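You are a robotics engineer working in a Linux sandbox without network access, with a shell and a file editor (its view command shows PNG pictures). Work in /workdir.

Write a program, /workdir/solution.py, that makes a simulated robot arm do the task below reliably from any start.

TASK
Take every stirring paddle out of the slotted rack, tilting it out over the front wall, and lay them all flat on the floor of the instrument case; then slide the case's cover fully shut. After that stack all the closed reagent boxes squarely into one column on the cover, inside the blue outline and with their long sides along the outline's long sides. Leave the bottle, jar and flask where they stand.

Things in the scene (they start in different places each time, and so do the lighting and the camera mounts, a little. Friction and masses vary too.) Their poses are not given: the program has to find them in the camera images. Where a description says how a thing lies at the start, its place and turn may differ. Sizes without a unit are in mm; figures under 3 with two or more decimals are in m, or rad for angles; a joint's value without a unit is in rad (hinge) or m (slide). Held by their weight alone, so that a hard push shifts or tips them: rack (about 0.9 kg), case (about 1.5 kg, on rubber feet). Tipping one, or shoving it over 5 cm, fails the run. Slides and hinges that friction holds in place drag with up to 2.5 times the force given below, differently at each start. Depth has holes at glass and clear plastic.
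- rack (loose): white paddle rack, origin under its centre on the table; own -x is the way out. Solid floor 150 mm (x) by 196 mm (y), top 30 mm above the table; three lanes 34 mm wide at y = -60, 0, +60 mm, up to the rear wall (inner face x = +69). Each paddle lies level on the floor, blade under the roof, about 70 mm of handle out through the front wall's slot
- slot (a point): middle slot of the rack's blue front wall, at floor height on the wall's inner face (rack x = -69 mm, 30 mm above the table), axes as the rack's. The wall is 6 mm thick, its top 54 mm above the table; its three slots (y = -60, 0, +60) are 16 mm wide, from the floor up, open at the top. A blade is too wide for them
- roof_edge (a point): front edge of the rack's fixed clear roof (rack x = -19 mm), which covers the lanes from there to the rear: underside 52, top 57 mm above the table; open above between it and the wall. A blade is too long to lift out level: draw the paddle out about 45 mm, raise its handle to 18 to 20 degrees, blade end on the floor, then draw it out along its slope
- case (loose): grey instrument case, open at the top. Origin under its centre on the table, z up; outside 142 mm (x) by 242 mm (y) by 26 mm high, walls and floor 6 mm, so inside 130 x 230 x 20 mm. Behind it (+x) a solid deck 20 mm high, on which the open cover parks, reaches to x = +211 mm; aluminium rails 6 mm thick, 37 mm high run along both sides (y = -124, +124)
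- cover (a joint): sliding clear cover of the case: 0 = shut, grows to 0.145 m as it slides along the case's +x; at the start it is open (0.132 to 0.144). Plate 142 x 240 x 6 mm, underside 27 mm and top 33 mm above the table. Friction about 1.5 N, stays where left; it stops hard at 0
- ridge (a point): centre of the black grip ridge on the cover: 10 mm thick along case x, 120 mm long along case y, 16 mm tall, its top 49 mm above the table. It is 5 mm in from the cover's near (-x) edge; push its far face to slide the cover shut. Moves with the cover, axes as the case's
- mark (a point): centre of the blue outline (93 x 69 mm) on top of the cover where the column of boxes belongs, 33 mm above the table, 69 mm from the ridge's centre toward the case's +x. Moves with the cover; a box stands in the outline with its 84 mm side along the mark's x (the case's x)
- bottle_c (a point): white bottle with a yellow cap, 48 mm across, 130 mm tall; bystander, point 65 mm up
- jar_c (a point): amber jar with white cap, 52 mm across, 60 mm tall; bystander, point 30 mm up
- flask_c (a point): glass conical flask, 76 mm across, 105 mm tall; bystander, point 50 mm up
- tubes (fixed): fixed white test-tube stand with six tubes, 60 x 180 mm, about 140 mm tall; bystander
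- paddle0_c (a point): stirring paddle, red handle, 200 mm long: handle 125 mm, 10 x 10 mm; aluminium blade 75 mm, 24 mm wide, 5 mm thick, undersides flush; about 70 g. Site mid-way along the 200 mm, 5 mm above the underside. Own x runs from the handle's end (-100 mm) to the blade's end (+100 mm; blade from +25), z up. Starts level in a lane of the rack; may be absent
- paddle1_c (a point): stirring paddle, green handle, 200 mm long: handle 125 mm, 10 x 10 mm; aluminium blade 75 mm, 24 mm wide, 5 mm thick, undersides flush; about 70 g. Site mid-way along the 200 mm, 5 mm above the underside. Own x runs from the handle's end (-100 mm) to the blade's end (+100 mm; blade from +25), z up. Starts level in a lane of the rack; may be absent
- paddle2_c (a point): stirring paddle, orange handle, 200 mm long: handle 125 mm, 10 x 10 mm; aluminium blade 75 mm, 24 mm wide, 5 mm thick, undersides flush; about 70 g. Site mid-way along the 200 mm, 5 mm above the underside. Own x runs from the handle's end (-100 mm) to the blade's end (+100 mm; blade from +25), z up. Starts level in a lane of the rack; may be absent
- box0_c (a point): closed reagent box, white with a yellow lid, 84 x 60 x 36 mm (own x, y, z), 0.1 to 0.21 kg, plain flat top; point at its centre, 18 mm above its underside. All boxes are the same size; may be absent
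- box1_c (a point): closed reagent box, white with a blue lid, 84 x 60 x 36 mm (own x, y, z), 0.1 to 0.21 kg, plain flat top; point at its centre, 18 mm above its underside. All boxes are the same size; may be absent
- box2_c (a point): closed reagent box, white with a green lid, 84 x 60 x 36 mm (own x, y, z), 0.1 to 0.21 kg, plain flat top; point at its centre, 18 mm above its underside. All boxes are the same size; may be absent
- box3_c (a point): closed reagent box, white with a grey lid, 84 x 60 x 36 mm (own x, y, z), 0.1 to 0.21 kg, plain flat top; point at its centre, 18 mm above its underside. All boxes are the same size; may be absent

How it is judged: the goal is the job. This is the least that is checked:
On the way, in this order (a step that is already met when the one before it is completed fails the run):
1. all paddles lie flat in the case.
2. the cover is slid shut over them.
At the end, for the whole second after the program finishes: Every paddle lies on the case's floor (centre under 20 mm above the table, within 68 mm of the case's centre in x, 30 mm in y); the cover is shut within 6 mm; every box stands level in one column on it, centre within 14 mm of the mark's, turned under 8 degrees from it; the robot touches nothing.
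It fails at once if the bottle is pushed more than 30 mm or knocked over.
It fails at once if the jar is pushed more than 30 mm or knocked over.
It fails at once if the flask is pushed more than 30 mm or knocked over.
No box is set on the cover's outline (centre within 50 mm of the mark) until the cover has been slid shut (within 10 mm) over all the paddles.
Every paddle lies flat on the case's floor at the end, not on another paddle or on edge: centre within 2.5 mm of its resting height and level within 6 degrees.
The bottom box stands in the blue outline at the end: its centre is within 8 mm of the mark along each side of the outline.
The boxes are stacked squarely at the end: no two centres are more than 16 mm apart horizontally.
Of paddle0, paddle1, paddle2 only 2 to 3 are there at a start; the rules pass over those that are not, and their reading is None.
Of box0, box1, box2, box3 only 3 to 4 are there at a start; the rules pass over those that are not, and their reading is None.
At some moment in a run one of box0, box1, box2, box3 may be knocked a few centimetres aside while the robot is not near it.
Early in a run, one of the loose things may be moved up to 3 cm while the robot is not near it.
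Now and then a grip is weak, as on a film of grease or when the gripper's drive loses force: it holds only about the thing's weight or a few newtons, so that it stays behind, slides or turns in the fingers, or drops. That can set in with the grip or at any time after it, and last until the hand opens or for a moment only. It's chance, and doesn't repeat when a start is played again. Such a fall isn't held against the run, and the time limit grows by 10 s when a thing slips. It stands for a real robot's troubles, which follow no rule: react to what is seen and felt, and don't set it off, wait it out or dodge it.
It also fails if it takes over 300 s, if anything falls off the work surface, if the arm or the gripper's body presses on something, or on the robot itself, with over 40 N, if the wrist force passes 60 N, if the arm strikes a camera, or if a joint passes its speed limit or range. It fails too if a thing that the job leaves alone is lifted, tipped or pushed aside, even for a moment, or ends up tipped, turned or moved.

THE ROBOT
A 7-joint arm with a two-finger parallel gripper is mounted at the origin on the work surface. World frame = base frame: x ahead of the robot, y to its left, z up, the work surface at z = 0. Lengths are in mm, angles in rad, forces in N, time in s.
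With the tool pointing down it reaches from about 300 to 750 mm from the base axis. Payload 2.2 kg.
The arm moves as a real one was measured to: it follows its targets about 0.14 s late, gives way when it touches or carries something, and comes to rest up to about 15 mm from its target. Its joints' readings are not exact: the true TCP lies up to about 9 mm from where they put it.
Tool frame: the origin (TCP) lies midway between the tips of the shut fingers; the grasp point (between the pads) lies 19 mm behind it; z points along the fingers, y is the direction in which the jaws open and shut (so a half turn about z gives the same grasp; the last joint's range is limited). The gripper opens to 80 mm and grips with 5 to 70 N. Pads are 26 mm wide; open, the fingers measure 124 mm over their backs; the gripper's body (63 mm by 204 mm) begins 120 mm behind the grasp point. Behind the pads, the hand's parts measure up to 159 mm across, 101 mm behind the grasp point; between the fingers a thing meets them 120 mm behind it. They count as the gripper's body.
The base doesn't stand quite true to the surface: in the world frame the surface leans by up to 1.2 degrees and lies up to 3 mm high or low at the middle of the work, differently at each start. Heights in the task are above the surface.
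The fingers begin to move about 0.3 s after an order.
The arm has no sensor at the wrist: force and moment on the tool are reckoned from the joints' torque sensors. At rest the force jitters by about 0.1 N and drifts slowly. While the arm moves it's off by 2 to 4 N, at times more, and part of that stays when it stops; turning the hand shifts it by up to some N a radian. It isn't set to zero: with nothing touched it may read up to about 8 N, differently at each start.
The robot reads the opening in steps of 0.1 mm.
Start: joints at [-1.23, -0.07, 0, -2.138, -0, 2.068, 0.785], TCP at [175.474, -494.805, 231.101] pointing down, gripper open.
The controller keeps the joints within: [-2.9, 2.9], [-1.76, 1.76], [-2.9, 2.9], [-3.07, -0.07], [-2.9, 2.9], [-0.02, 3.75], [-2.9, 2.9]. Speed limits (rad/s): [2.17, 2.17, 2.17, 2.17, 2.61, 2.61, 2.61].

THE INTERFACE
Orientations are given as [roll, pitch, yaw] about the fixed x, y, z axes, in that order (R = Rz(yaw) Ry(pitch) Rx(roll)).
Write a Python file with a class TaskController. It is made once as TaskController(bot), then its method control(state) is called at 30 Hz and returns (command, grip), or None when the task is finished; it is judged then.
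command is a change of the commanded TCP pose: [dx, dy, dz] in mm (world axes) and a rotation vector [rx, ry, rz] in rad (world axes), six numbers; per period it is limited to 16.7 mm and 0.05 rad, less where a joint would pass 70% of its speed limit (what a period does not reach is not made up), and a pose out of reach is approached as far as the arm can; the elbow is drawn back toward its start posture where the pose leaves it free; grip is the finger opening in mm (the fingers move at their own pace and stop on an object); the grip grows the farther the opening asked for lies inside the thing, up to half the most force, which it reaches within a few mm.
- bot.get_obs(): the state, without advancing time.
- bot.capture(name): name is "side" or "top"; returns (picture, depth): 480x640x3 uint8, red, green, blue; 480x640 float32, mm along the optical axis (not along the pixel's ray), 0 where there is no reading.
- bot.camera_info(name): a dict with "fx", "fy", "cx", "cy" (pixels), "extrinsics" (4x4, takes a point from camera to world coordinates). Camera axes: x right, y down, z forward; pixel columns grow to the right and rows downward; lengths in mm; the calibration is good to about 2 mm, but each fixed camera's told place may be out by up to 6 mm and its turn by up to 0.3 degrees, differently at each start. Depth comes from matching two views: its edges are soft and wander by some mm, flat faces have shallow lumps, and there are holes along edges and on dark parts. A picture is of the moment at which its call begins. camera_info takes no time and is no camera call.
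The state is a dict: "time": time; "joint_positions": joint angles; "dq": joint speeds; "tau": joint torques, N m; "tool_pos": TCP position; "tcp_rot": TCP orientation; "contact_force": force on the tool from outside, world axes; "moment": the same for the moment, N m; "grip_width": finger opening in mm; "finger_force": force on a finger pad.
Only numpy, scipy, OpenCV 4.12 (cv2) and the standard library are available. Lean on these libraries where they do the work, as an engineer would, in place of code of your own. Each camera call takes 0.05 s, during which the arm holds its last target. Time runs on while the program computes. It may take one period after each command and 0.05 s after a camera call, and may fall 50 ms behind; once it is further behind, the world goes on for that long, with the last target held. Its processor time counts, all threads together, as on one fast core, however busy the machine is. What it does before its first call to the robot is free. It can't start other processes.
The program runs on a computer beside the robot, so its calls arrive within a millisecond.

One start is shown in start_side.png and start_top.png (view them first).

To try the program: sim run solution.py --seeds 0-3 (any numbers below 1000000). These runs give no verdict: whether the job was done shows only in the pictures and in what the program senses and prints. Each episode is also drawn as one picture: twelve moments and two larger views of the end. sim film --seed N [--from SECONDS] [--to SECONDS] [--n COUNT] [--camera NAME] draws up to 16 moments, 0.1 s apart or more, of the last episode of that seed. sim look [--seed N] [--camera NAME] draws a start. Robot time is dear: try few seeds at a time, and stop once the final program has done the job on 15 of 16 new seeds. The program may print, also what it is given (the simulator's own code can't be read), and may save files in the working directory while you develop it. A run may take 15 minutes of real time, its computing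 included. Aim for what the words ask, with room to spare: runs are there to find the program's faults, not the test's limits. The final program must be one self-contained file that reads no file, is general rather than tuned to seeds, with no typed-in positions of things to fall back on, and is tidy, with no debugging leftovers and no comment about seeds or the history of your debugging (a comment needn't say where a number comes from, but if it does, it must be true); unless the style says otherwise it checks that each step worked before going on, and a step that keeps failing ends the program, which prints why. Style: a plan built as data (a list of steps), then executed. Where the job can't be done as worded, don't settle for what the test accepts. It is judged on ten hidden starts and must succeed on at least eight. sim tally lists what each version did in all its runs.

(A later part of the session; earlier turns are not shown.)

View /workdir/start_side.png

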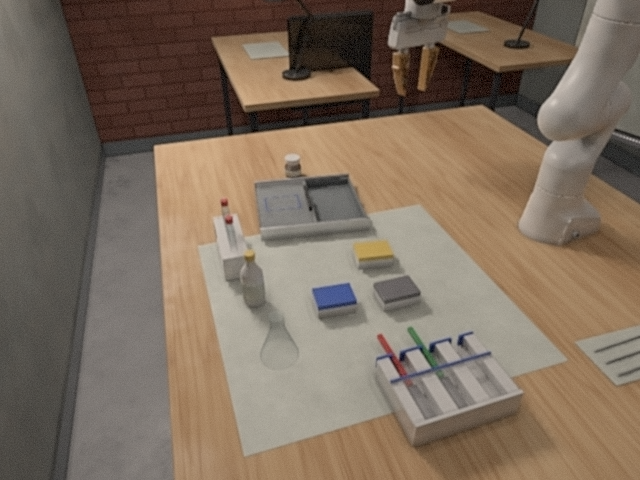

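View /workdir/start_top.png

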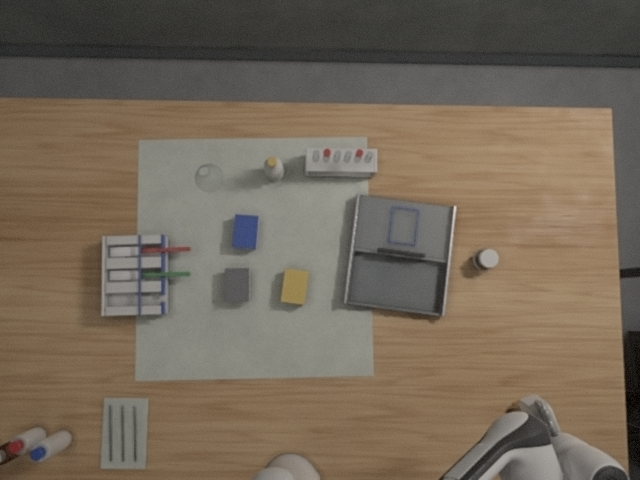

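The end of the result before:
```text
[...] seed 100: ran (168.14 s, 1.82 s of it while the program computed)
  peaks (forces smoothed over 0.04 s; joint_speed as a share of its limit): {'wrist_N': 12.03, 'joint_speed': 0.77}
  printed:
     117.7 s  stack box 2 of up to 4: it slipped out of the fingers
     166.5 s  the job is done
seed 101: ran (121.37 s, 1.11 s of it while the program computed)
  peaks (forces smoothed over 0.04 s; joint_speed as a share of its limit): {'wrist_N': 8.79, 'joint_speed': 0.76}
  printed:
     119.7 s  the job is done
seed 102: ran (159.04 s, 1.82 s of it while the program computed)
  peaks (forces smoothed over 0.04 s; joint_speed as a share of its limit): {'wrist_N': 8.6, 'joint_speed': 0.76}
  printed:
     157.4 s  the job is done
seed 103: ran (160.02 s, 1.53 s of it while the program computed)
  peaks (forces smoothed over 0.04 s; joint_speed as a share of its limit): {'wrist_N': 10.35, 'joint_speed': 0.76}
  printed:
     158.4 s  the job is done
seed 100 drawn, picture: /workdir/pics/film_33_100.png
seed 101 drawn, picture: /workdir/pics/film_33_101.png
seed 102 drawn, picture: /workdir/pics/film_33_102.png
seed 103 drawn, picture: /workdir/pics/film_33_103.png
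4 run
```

```bash
cd /workdir && md5sum solution.py && wc -l solution.py && sim run solution.py --seeds 104-107 | grep -v ': done'
```

View /workdir/pics/film_33_100.png

```text
ad03554a22179db86a548c7ff0cdd9a6  solution.py
1205 solution.py
seed 104: ran (122.78 s, 1.48 s of it while the program computed)
  peaks (forces smoothed over 0.04 s; joint_speed as a share of its limit): {'wrist_N': 8.38, 'joint_speed': 0.75}
  printed:
     121.2 s  the job is done
seed 105: ran (124.39 s, 1.23 s of it while the program computed)
  peaks (forces smoothed over 0.04 s; joint_speed as a share of its limit): {'wrist_N': 7.03, 'joint_speed': 0.76}
  printed:
     122.7 s  the job is done
seed 106: ran (144.94 s, 1.27 s of it while the program computed)
  peaks (forces smoothed over 0.04 s; joint_speed as a share of its limit): {'wrist_N': 16.9, 'joint_speed': 0.77}
  printed:
      83.9 s  stack box 1 of up to 4: it slipped out of the fingers
     109.3 s  stack box 2 of up to 4: it slipped out of the fingers
     143.4 s  the job is done
seed 107: ran (124.24 s, 1.01 s of it while the program computed)
  peaks (forces smoothed over 0.04 s; joint_speed as a share of its limit): {'wrist_N': 7.21, 'joint_speed': 0.76}
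  printed:
     122.7 s  the job is done
seed 104 drawn, picture: /workdir/pics/film_37_104.png
seed 105 drawn, picture: /workdir/pics/film_37_105.png
seed 106 drawn, picture: /workdir/pics/film_37_106.png
seed 107 drawn, picture: /workdir/pics/film_37_107.png
4 run
```

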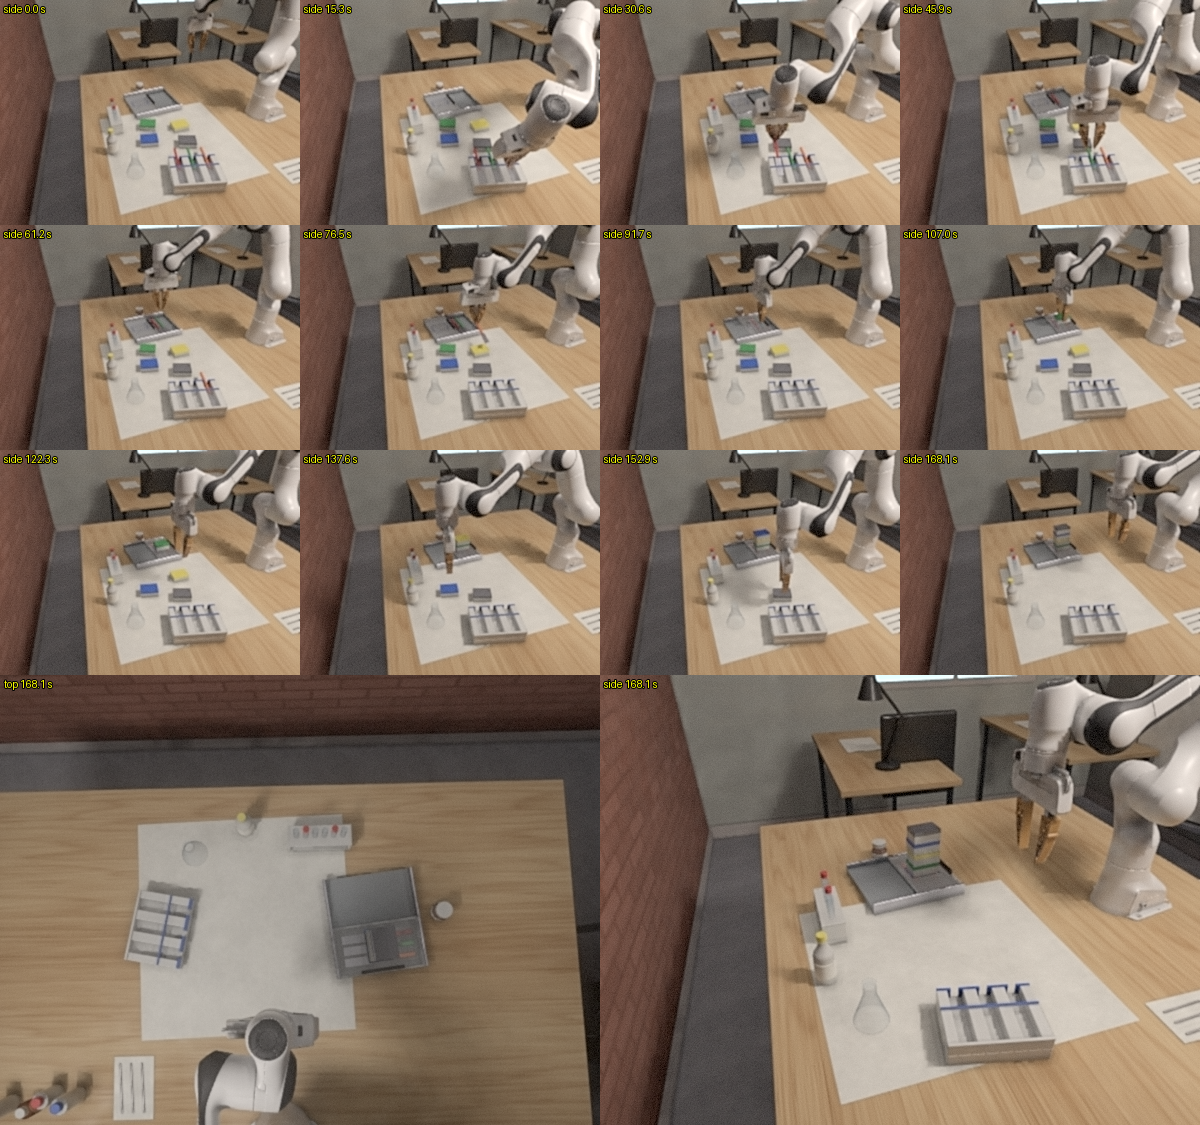

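```bash
cd /workdir && sim run solution.py --seeds 108-111 | grep -v ': done'
```

```text
seed 108: ran (139.3 s, 1.83 s of it while the program computed)
  peaks (forces smoothed over 0.04 s; joint_speed as a share of its limit): {'wrist_N': 8.57, 'joint_speed': 0.77}
  printed:
     137.7 s  the job is done
seed 109: ran (124.12 s, 1.32 s of it while the program computed)
  peaks (forces smoothed over 0.04 s; joint_speed as a share of its limit): {'wrist_N': 7.95, 'joint_speed': 0.75}
  printed:
     122.5 s  the job is done
seed 110: ran (134.6 s, 1.1 s of it while the program computed)
  peaks (forces smoothed over 0.04 s; joint_speed as a share of its limit): {'wrist_N': 8.08, 'joint_speed': 0.73}
  printed:
     133.0 s  the job is done
seed 111: ran (122.6 s, 1.33 s of it while the program computed)
  peaks (forces smoothed over 0.04 s; joint_speed as a share of its limit): {'wrist_N': 8.91, 'joint_speed': 0.76}
  printed:
     121.0 s  the job is done
seed 108 drawn, picture: /workdir/pics/film_41_108.png
seed 109 drawn, picture: /workdir/pics/film_41_109.png
seed 110 drawn, picture: /workdir/pics/film_41_110.png
seed 111 drawn, picture: /workdir/pics/film_41_111.png
4 run
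```

```bash
cd /workdir && sim run solution.py --seeds 112-115 | grep -v ': done'; ls pics | grep -E 'film_.*_1[01][0-9].png'
```

```text
seed 112: ran (123.82 s, 1.26 s of it while the program computed)
  peaks (forces smoothed over 0.04 s; joint_speed as a share of its limit): {'wrist_N': 8.54, 'joint_speed': 0.75}
  printed:
     122.2 s  the job is done
seed 113: ran (121.49 s, 1.29 s of it while the program computed)
  peaks (forces smoothed over 0.04 s; joint_speed as a share of its limit): {'wrist_N': 7.04, 'joint_speed': 0.75}
  printed:
     119.9 s  the job is done
seed 114: ran (124.82 s, 1.32 s of it while the program computed)
  peaks (forces smoothed over 0.04 s; joint_speed as a share of its limit): {'wrist_N': 10.01, 'joint_speed': 0.76}
  printed:
     123.2 s  the job is done
seed 115: ran (160.56 s, 2.08 s of it while the program computed)
  peaks (forces smoothed over 0.04 s; joint_speed as a share of its limit): {'wrist_N': 22.02, 'joint_speed': 0.76}
  printed:
      99.2 s  stack box 2 of up to 4: it slipped out of the fingers
     109.5 s  stack box 2 of up to 4: it slipped out of the fingers
     158.9 s  the job is done
seed 112 drawn, picture: /workdir/pics/film_45_112.png
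seed 113 drawn, picture: /workdir/pics/film_45_113.png
seed 114 drawn, picture: /workdir/pics/film_45_114.png
seed 115 drawn, picture: /workdir/pics/film_45_115.png
4 run
film_33_100.png
film_33_101.png
film_33_102.png
film_33_103.png
film_37_104.png
film_37_105.png
film_37_106.png
film_37_107.png
film_41_108.png
film_41_109.png
film_41_110.png
film_41_111.png
film_45_112.png
film_45_113.png
film_45_114.png
film_45_115.png
```

```bash
cd /workdir && python3 - <<'E'
import cv2,glob,numpy as np
fs=sorted(glob.glob('pics/film_*_1[01][0-9].png'),key=lambda f:f[-7:])
for k in range(4):
    rows=[]
    for f in fs[4*k:4*k+4]:
        im=cv2.imread(f)[675:]
        a=cv2.resize(im[90:350,90:510],None,fx=1.7,fy=1.7,interpolation=cv2.INTER_CUBIC)
        b=cv2.resize(im[110:450,700:1150],(585,442),interpolation=cv2.INTER_CUBIC)
        r=np.hstack([a,b]); cv2.putText(r,f[-7:-4],(8,26),0,0.9,(0,255,255),2); rows.append(r)
    cv2.imwrite(f'pics/end{k}.png',np.vstack(rows))
E
sim tally | tail -30
```

View /workdir/pics/end0.png

View /workdir/pics/end1.png

View /workdir/pics/end2.png

View /workdir/pics/end3.png

```text
version 1, dev/cap.py: 8 runs, on seeds 0-7; peak wrist force 0 N, highest fall 0 mm, largest shift of a thing to be left alone 0 mm
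version 2, dev/exp1.py: 1 runs, on seeds 0; peak wrist force 1 N, highest fall 0 mm, largest shift of a thing to be left alone 0 mm
version 3, dev/exp2.py: 1 runs, on seeds 0; peak wrist force 15 N, highest fall 0 mm, largest shift of a thing to be left alone 0 mm
version 4, dev/dbg.py: 1 runs, on seeds 0; peak wrist force 8 N, highest fall 14 mm, largest shift of a thing to be left alone 0 mm
version 5, dev/dbg.py: 2 runs, on seeds 0-1; peak wrist force 11 N, highest fall 1 mm, largest shift of a thing to be left alone 0 mm
version 6, dev/dbg.py: 2 runs, on seeds 1-2; peak wrist force 10 N, highest fall 0 mm, largest shift of a thing to be left alone 0 mm
version 7, dev/dbg.py: 4 runs, on seeds 2-5; peak wrist force 11 N, highest fall 8 mm, largest shift of a thing to be left alone 0 mm
version 8, dev/dbg.py: 2 runs, on seeds 5,7; peak wrist force 28 N, highest fall 21 mm, largest shift of a thing to be left alone 0 mm
version 9, dev/dbg.py: 2 runs, on seeds 3,6; peak wrist force 8 N, highest fall 49 mm, largest shift of a thing to be left alone 0 mm
version 10, dev/dbg.py: 2 runs, on seeds 4,6; peak wrist force 9 N, highest fall 18 mm, largest shift of a thing to be left alone 0 mm
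version 11, dev/dbg.py: 4 runs, on seeds 10-13; peak wrist force 9 N, highest fall 0 mm, largest shift of a thing to be left alone 0 mm
version 12, solution.py as it stands: 16 runs, on seeds 100-115; peak wrist force 22 N, highest fall 0 mm, largest shift of a thing to be left alone 0 mm
```

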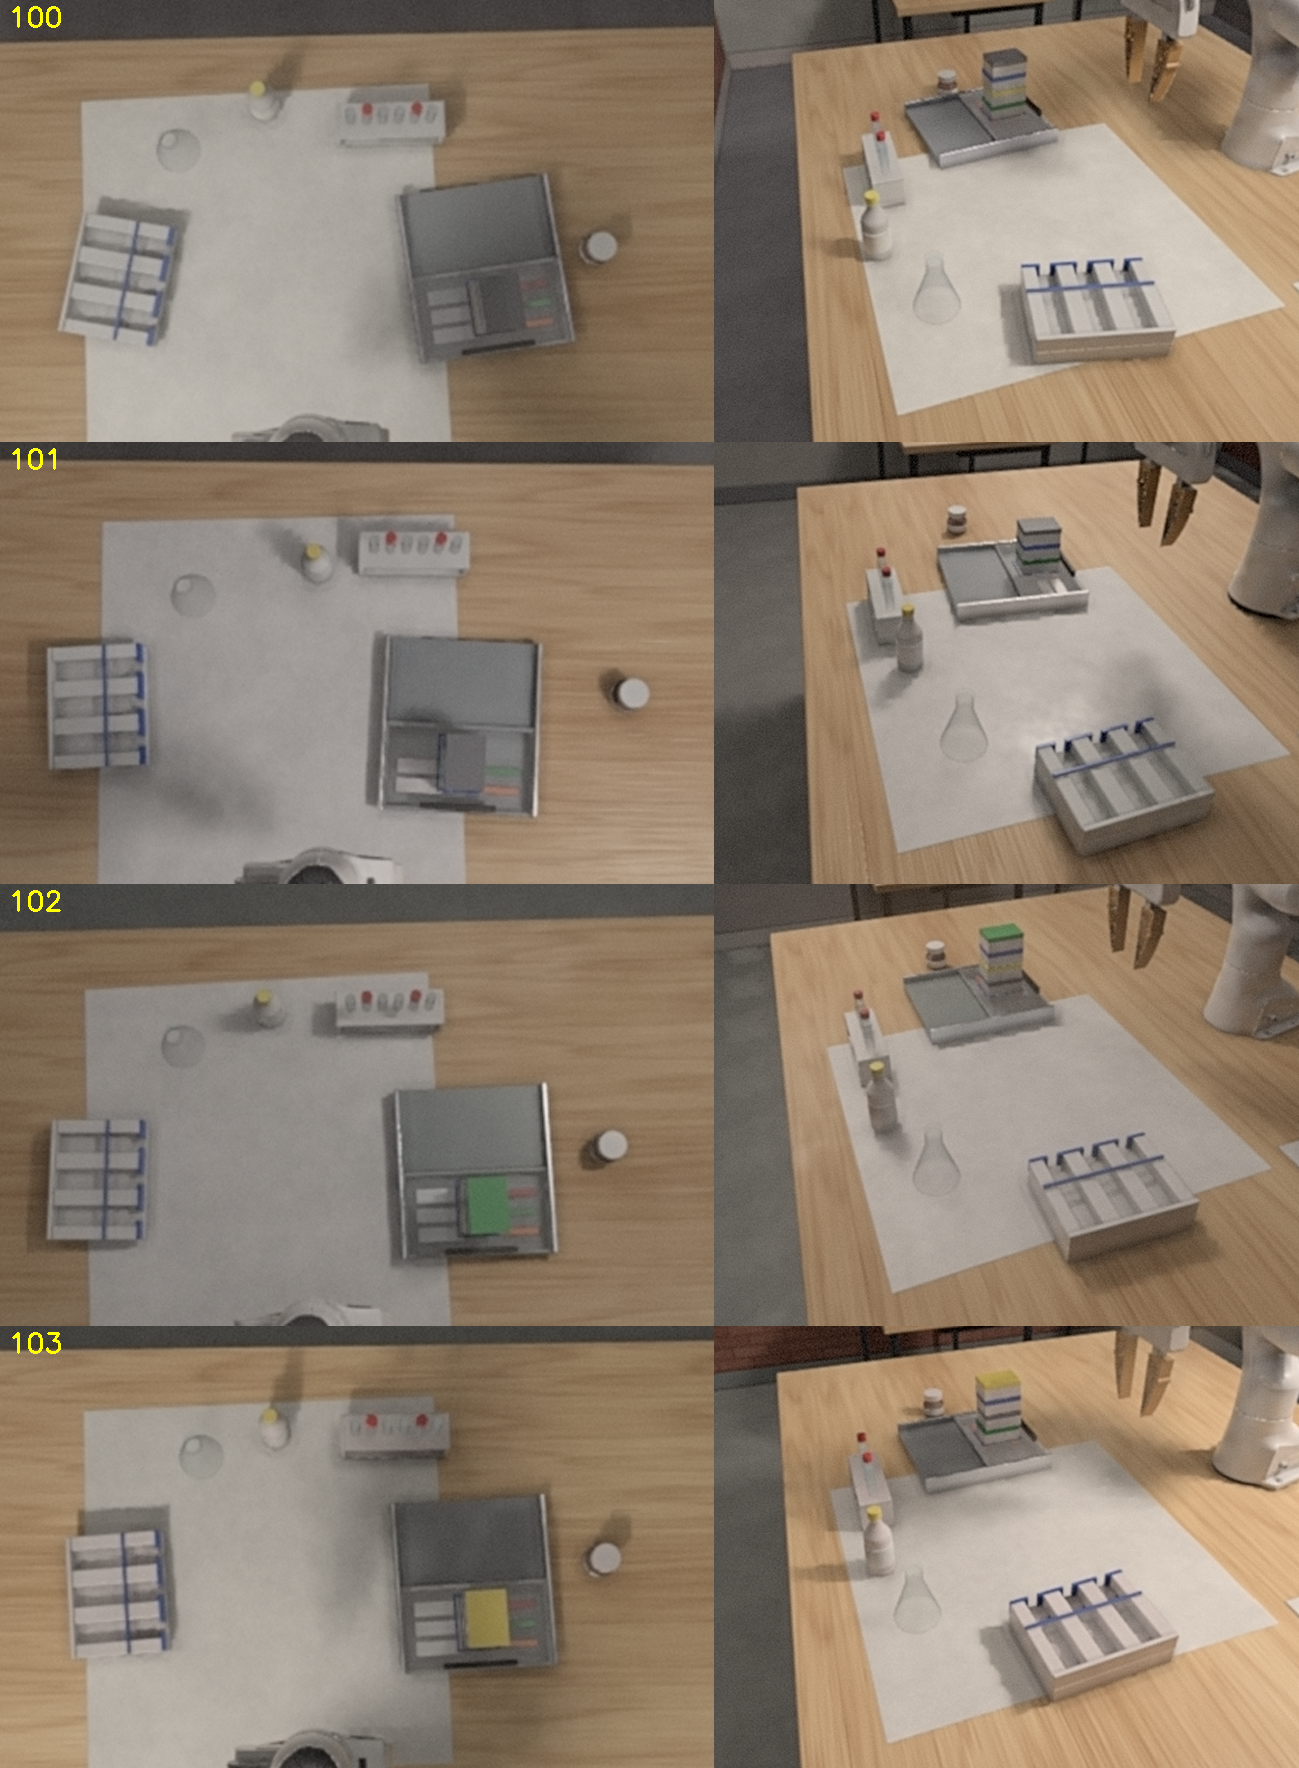

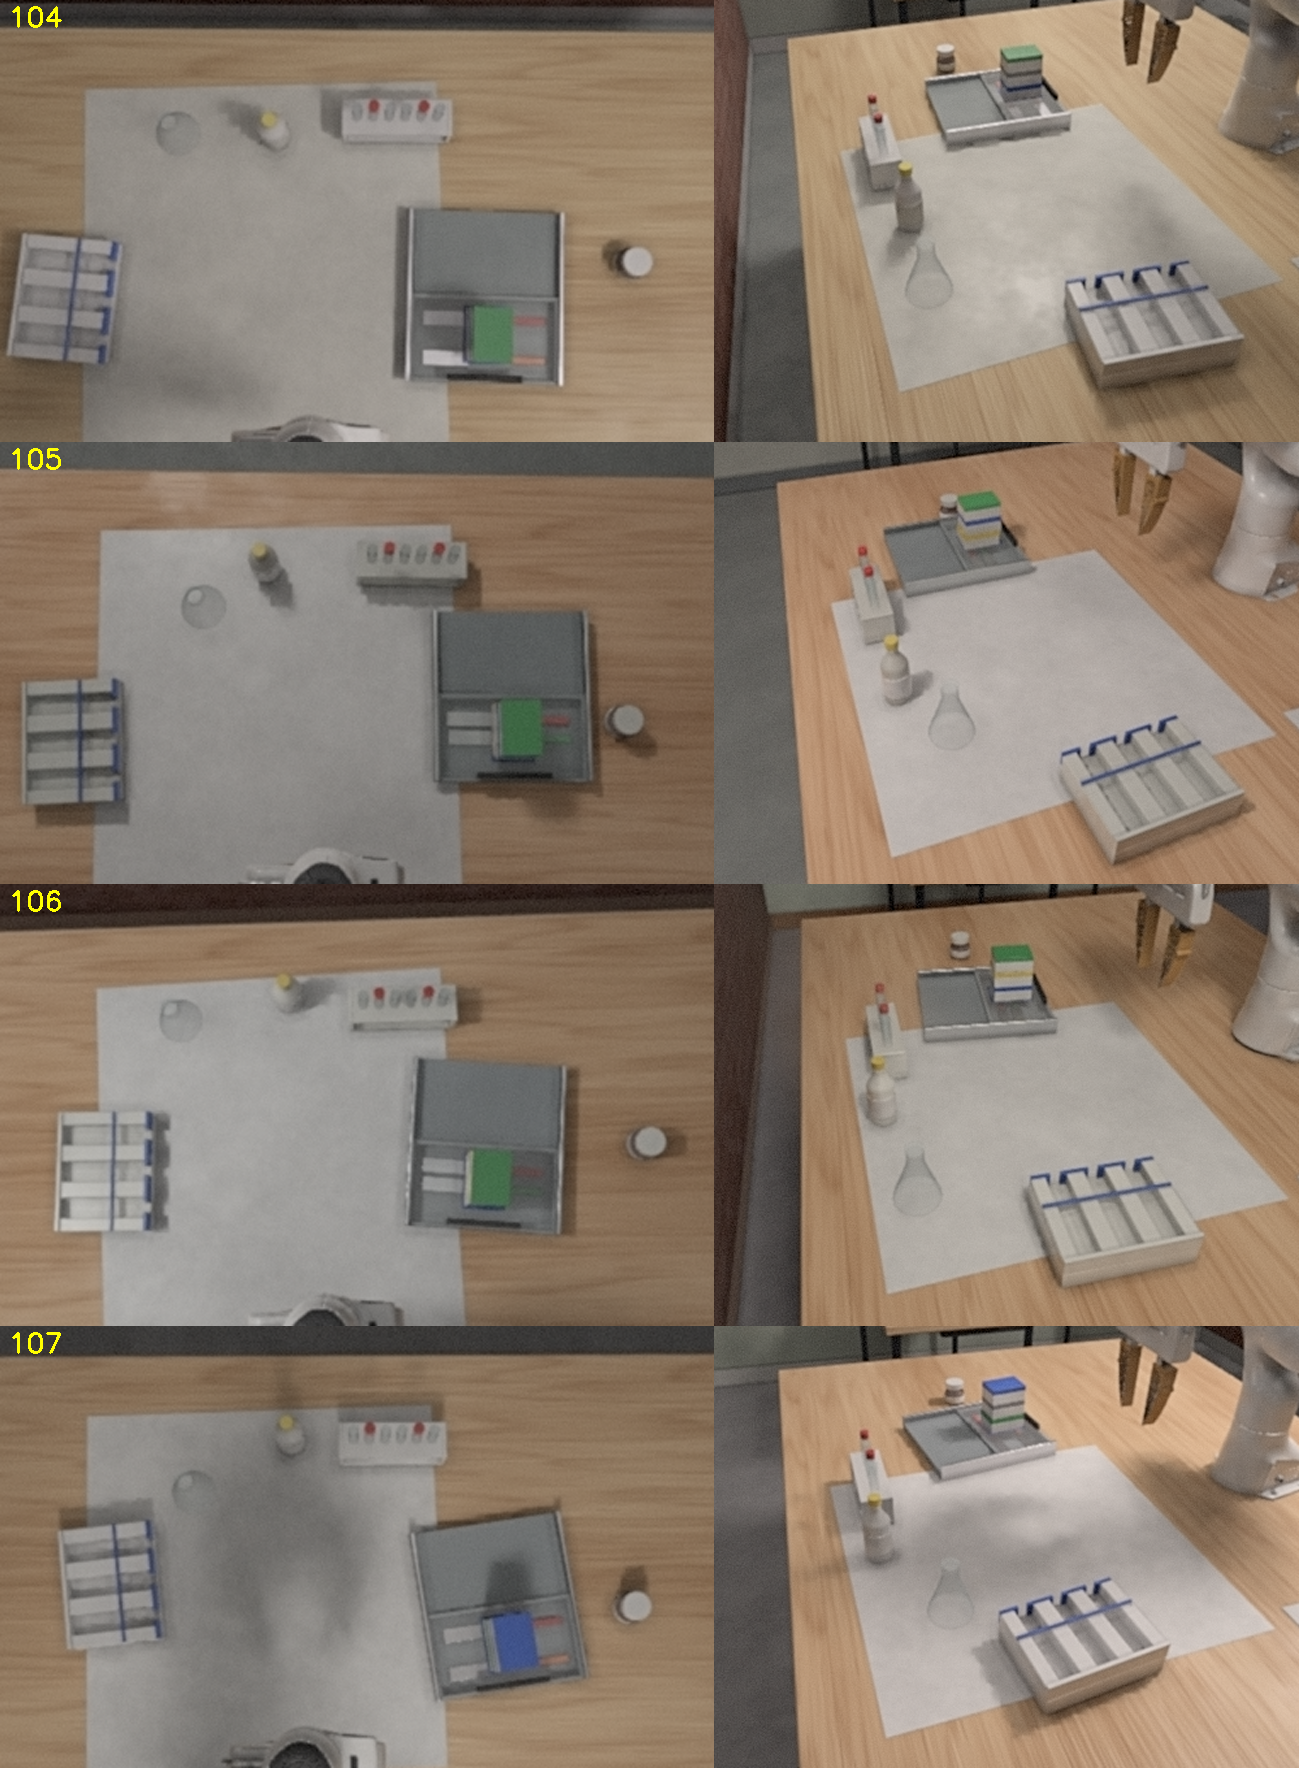

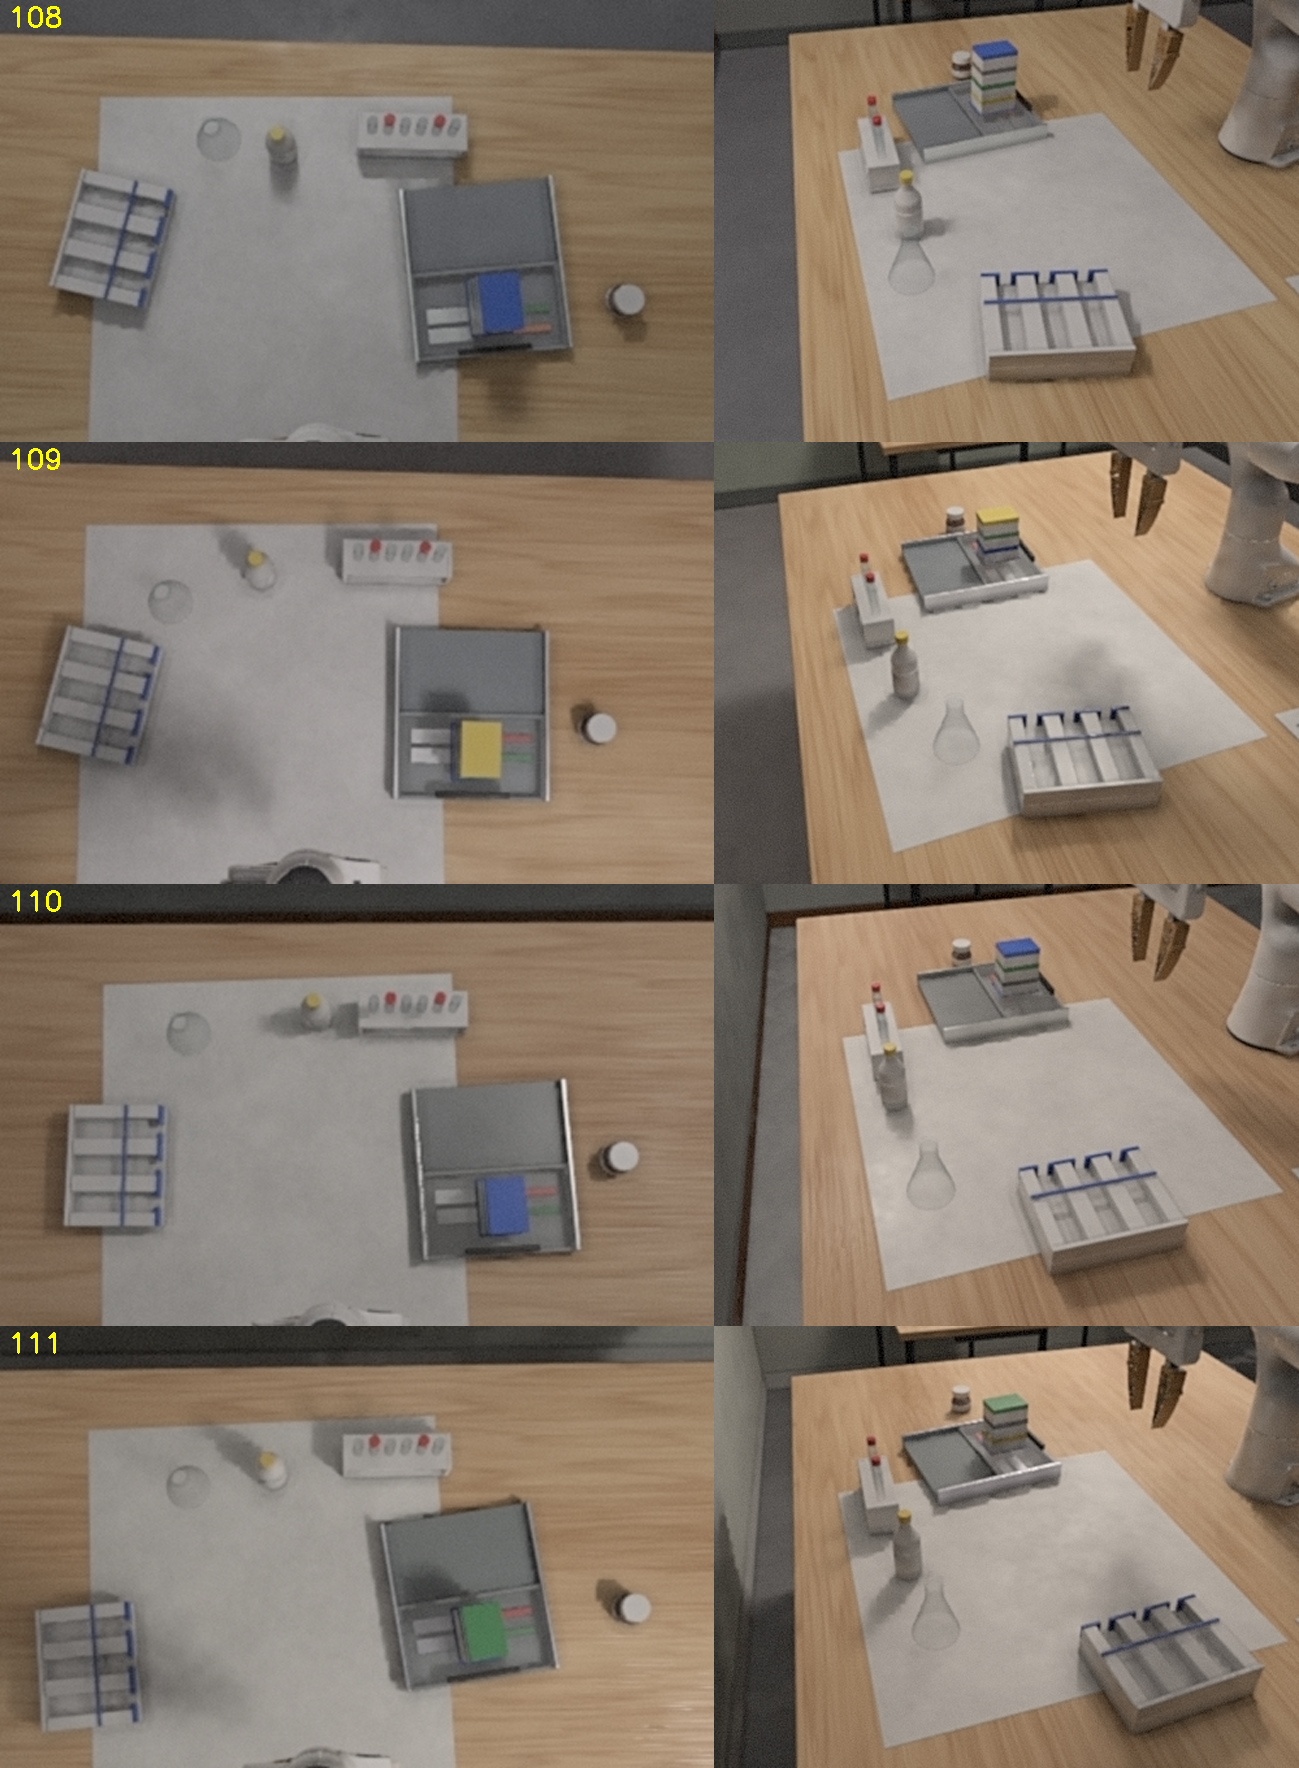

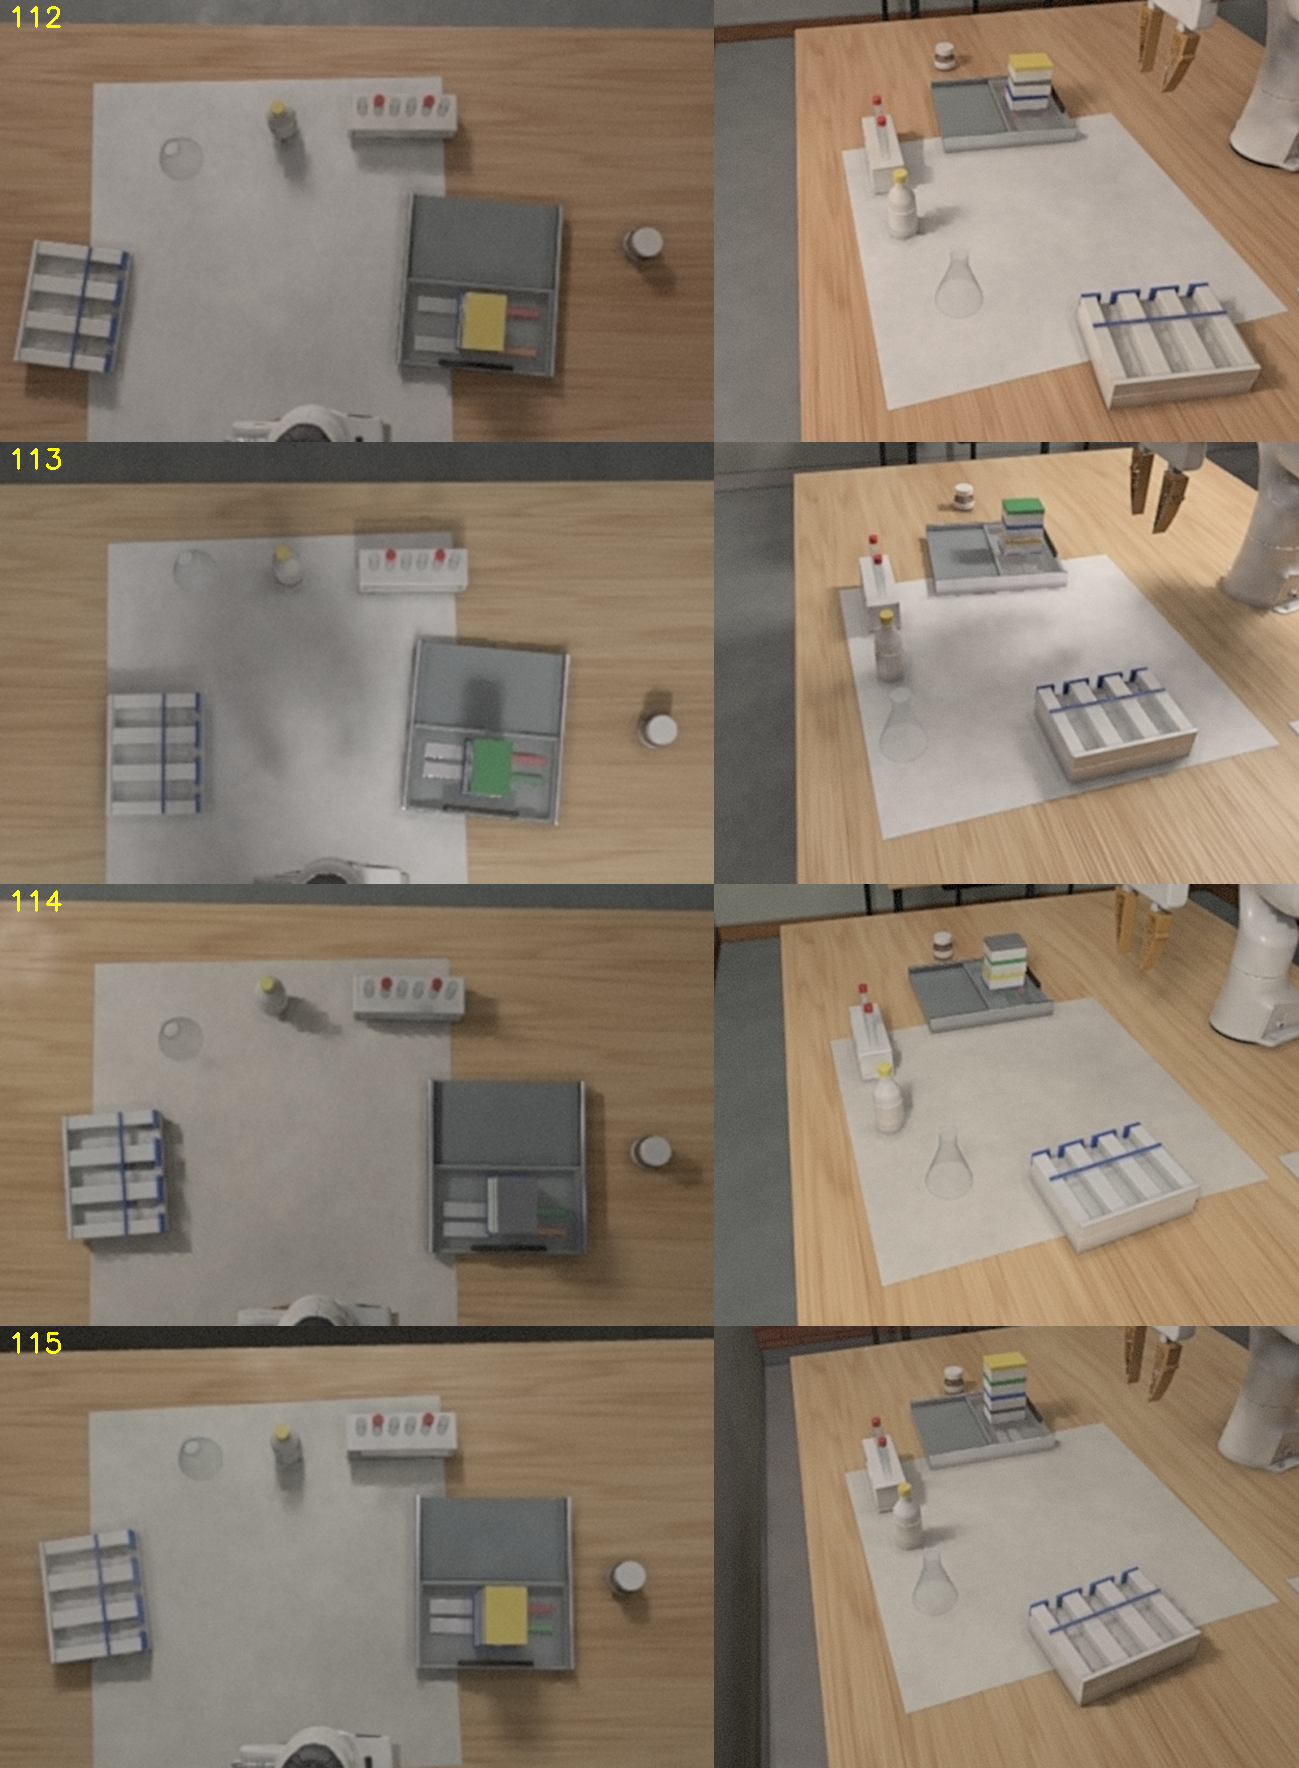

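```bash
cd /workdir && sim film --seed 115 --from 94 --to 112 --n 16 --camera side; sim film --seed 110 --from 66 --to 126 --n 16 --camera top;  sim film --seed 106 --from 80 --to 112 --n 16 --camera side; md5sum solution.py; grep -n -iE 'seed|debug|todo|open\(|^import|^from' solution.py; sed -n 1,40p solution.py; grep -n 'def plan' -A28 solution.py
```

```text
picture: /workdir/pics/part_2_115.png
picture: /workdir/pics/part_3_110.png
picture: /workdir/pics/part_4_106.png
ad03554a22179db86a548c7ff0cdd9a6  solution.py
10:from collections import deque
11:from dataclasses import dataclass
12:from functools import partial
13:from typing import Callable
15:import cv2
16:import numpy as np
17:from scipy import ndimage, optimize
18:from scipy.spatial import cKDTree
19:from scipy.spatial.transform import Rotation
"""Stow the stirring paddles in the case, shut its cover and stack the reagent boxes on it.

The job is a list of steps (Job.plan). Each step has an action and a check; the executor looks at
the scene after every action and repeats the step until its check holds or its tries run out.

Lengths are in mm, angles in rad. Everything is located in the table frame: the world frame laid
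onto the work surface as the top camera sees it. A pose is [x, y, height, yaw, pitch].
The hand's pose is that of its fingertips, with z pointing back up the fingers and y along the jaws.
"""
from collections import deque
from dataclasses import dataclass
from functools import partial
from typing import Callable

import cv2
import numpy as np
from scipy import ndimage, optimize
from scipy.spatial import cKDTree
from scipy.spatial.transform import Rotation

RATE = 30

# Rack, in its own frame.
RACK_FLOOR, ROOF_TOP, ROOF_EDGE, RACK_FRONT = 30.0, 57.0, -19.0, -75.0
RACK_LANES = np.array([-60.0, 0.0, 60.0])
# Case and cover, in their own frames.
CASE_FLOOR, CASE_INNER, DECK_TOP, DECK_END = 6.0, 65.0, 20.0, 211.0
COVER_TOP, COVER_HALF, RIDGE_X, MARK_X = 33.0, 71.0, -61.0, 8.0
CASE_LANES = {"red": 32.0, "green": 0.0, "orange": -32.0}       # where each paddle goes, across the case
# Paddle, along its own x.
HANDLE_END, BLADE_START, BLADE_END = -100.0, 25.0, 100.0
HANDLE_WIDTH, BLADE_WIDTH = 10.0, 24.0
BOX_LENGTH, BOX_WIDTH, BOX_HEIGHT = 84.0, 60.0, 36.0
# Finger: half its width, and its thickness against the distance from its tip.
FINGER_HALF = 13.0
FINGER_TAPER = ([0, 17, 37, 57, 77, 120], [1.5, 10, 19.5, 27, 33, 39.5])

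# The way out of the rack: (rack x of the blade's end, pitch). The handle rises as the paddle is
# drawn, which keeps it above boxes in front of the rack and the blade about 5 mm under the roof.
TILT_PATH = [(56, np.radians(4)), (41, np.radians(9)), (26, np.radians(13)), (11, np.radians(20))]
802:    def plan(self):
803-        colours = list(CASE_LANES)
804-        steps = [Step("find the paddles and boxes", partial(self.arm.wait, 0.5), self.all_found)]
805-        steps += [Step(f"calibrate at the {spot}", partial(self.calibrate, spot), partial(self.calibrated, spot),
806-                       look=spot == "rack") for spot in ("case", "rack")]
807-        steps += [Step(f"stow the {colour} paddle, if there is one", partial(self.stow, colours[:n]),
808-                       partial(self.stowed, colours[:n]), tries=6) for n, colour in enumerate(colours, 1)]
809-        steps += [Step("shut the cover", self.shut, self.is_shut)]
810-        steps += [Step(f"stack box {n} of up to 4", self.stack, partial(self.stacked, n), tries=9)
811-                  for n in range(1, 5)]
812-        return steps
813-
814-    def run(self):
815-        try:
816-            self.survey()
817-            for step in self.plan():
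818-                yield from self.execute(step)
819-            self.report("the job is done")
820-        except Fault as fault:
821-            self.report(f"giving up: {fault}")
822-
823-    def execute(self, step):
824-        reason = None
825-        for self.attempt in range(step.tries + 1):
826-            if step.done():
827-                self.report(f"{step.name}: done")
828-                return
829-            if self.attempt == step.tries:
830-                raise Fault(f"'{step.name}' failed {step.tries} times, last because {reason}")
```

View /workdir/pics/part_2_115.png

View /workdir/pics/part_3_110.png

View /workdir/pics/part_4_106.png

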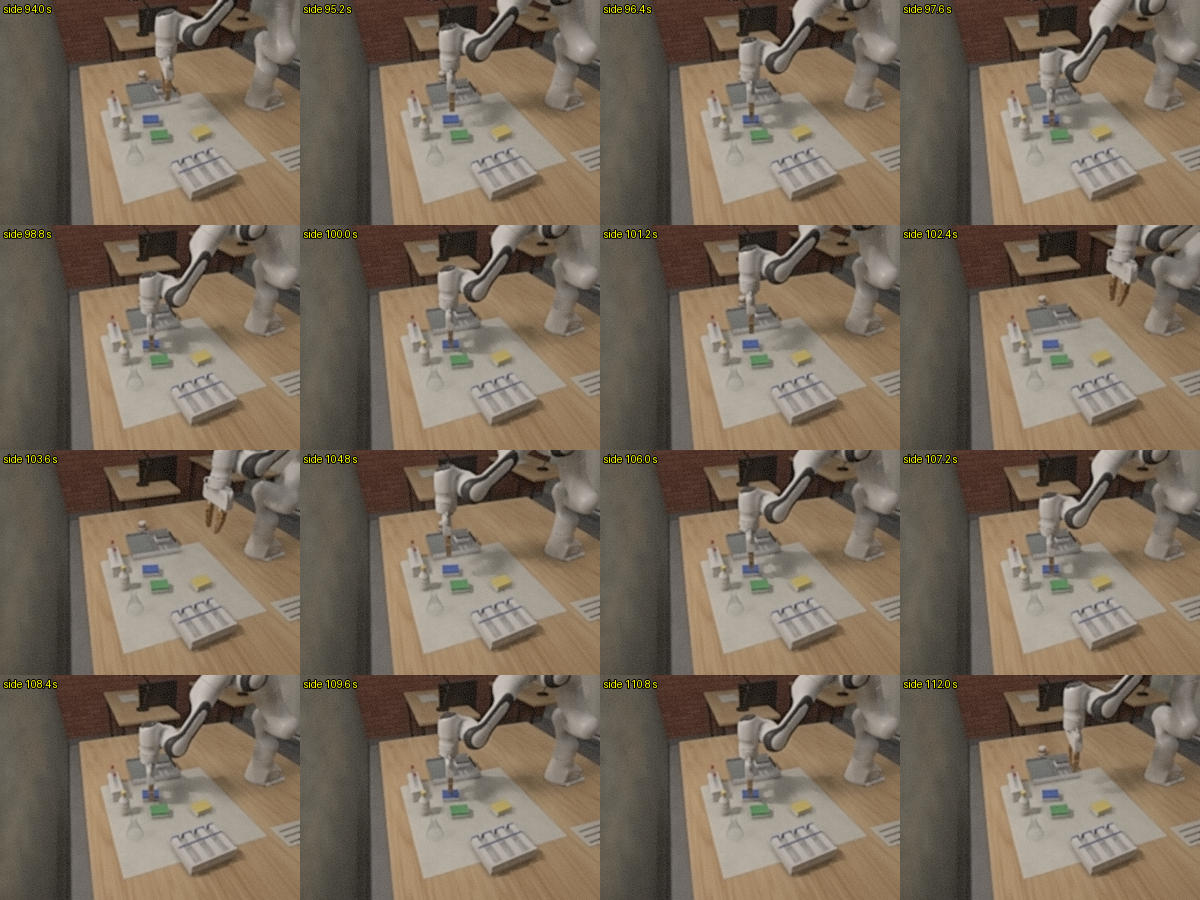

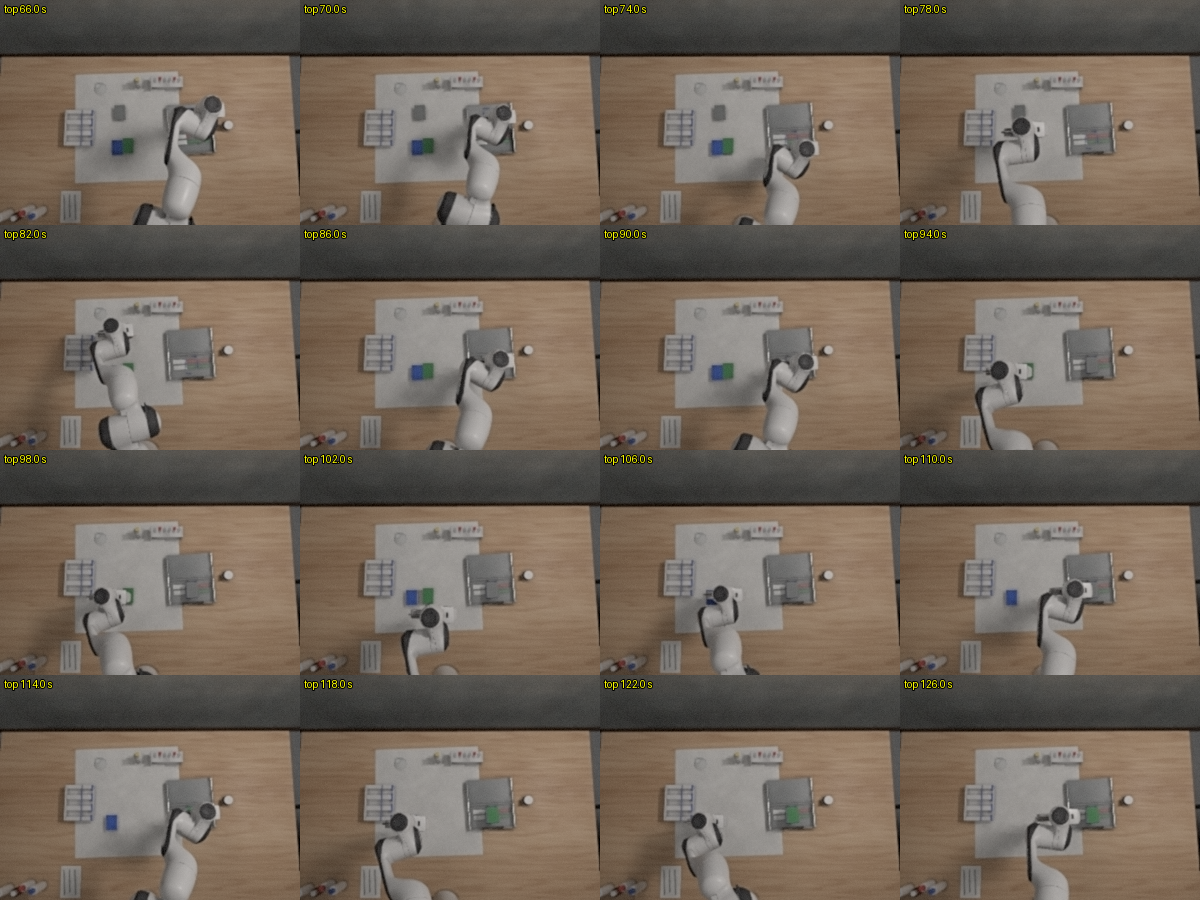

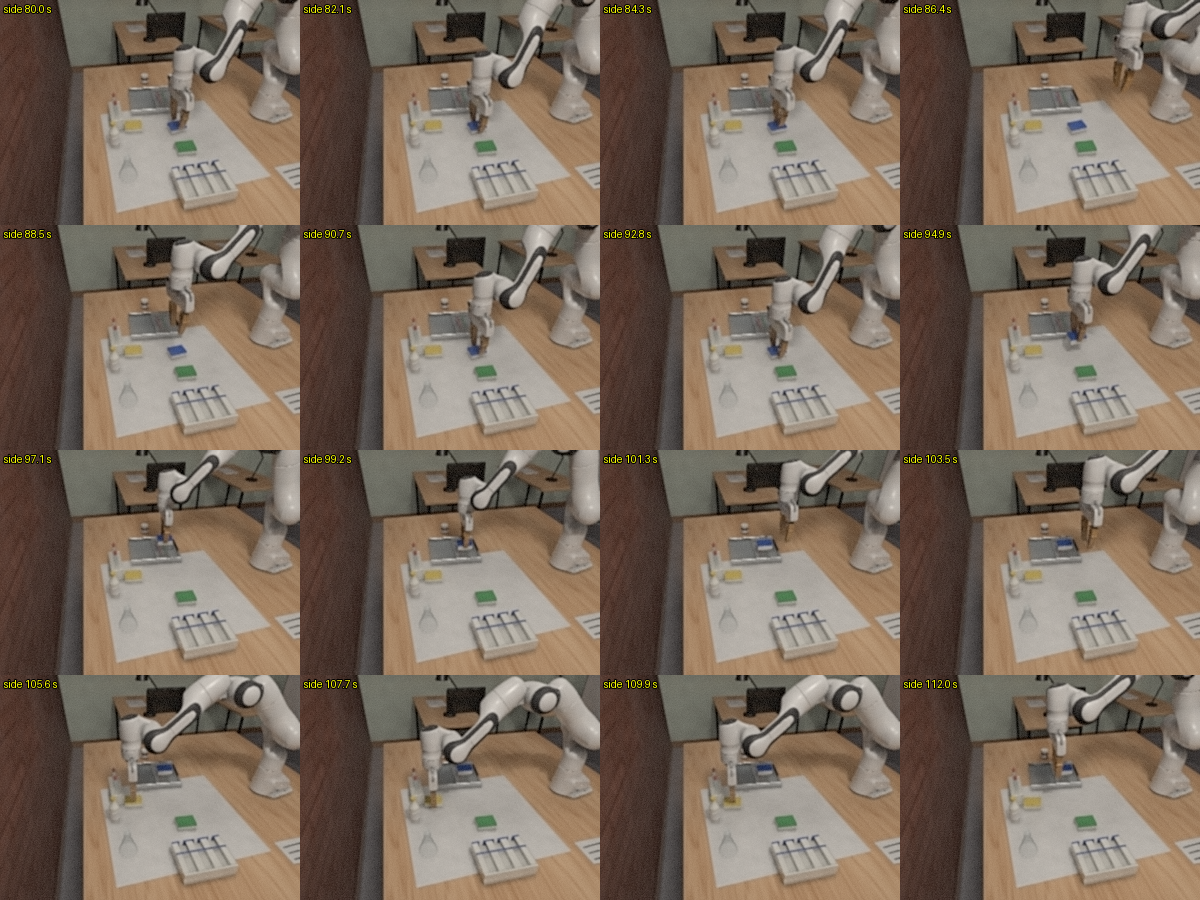

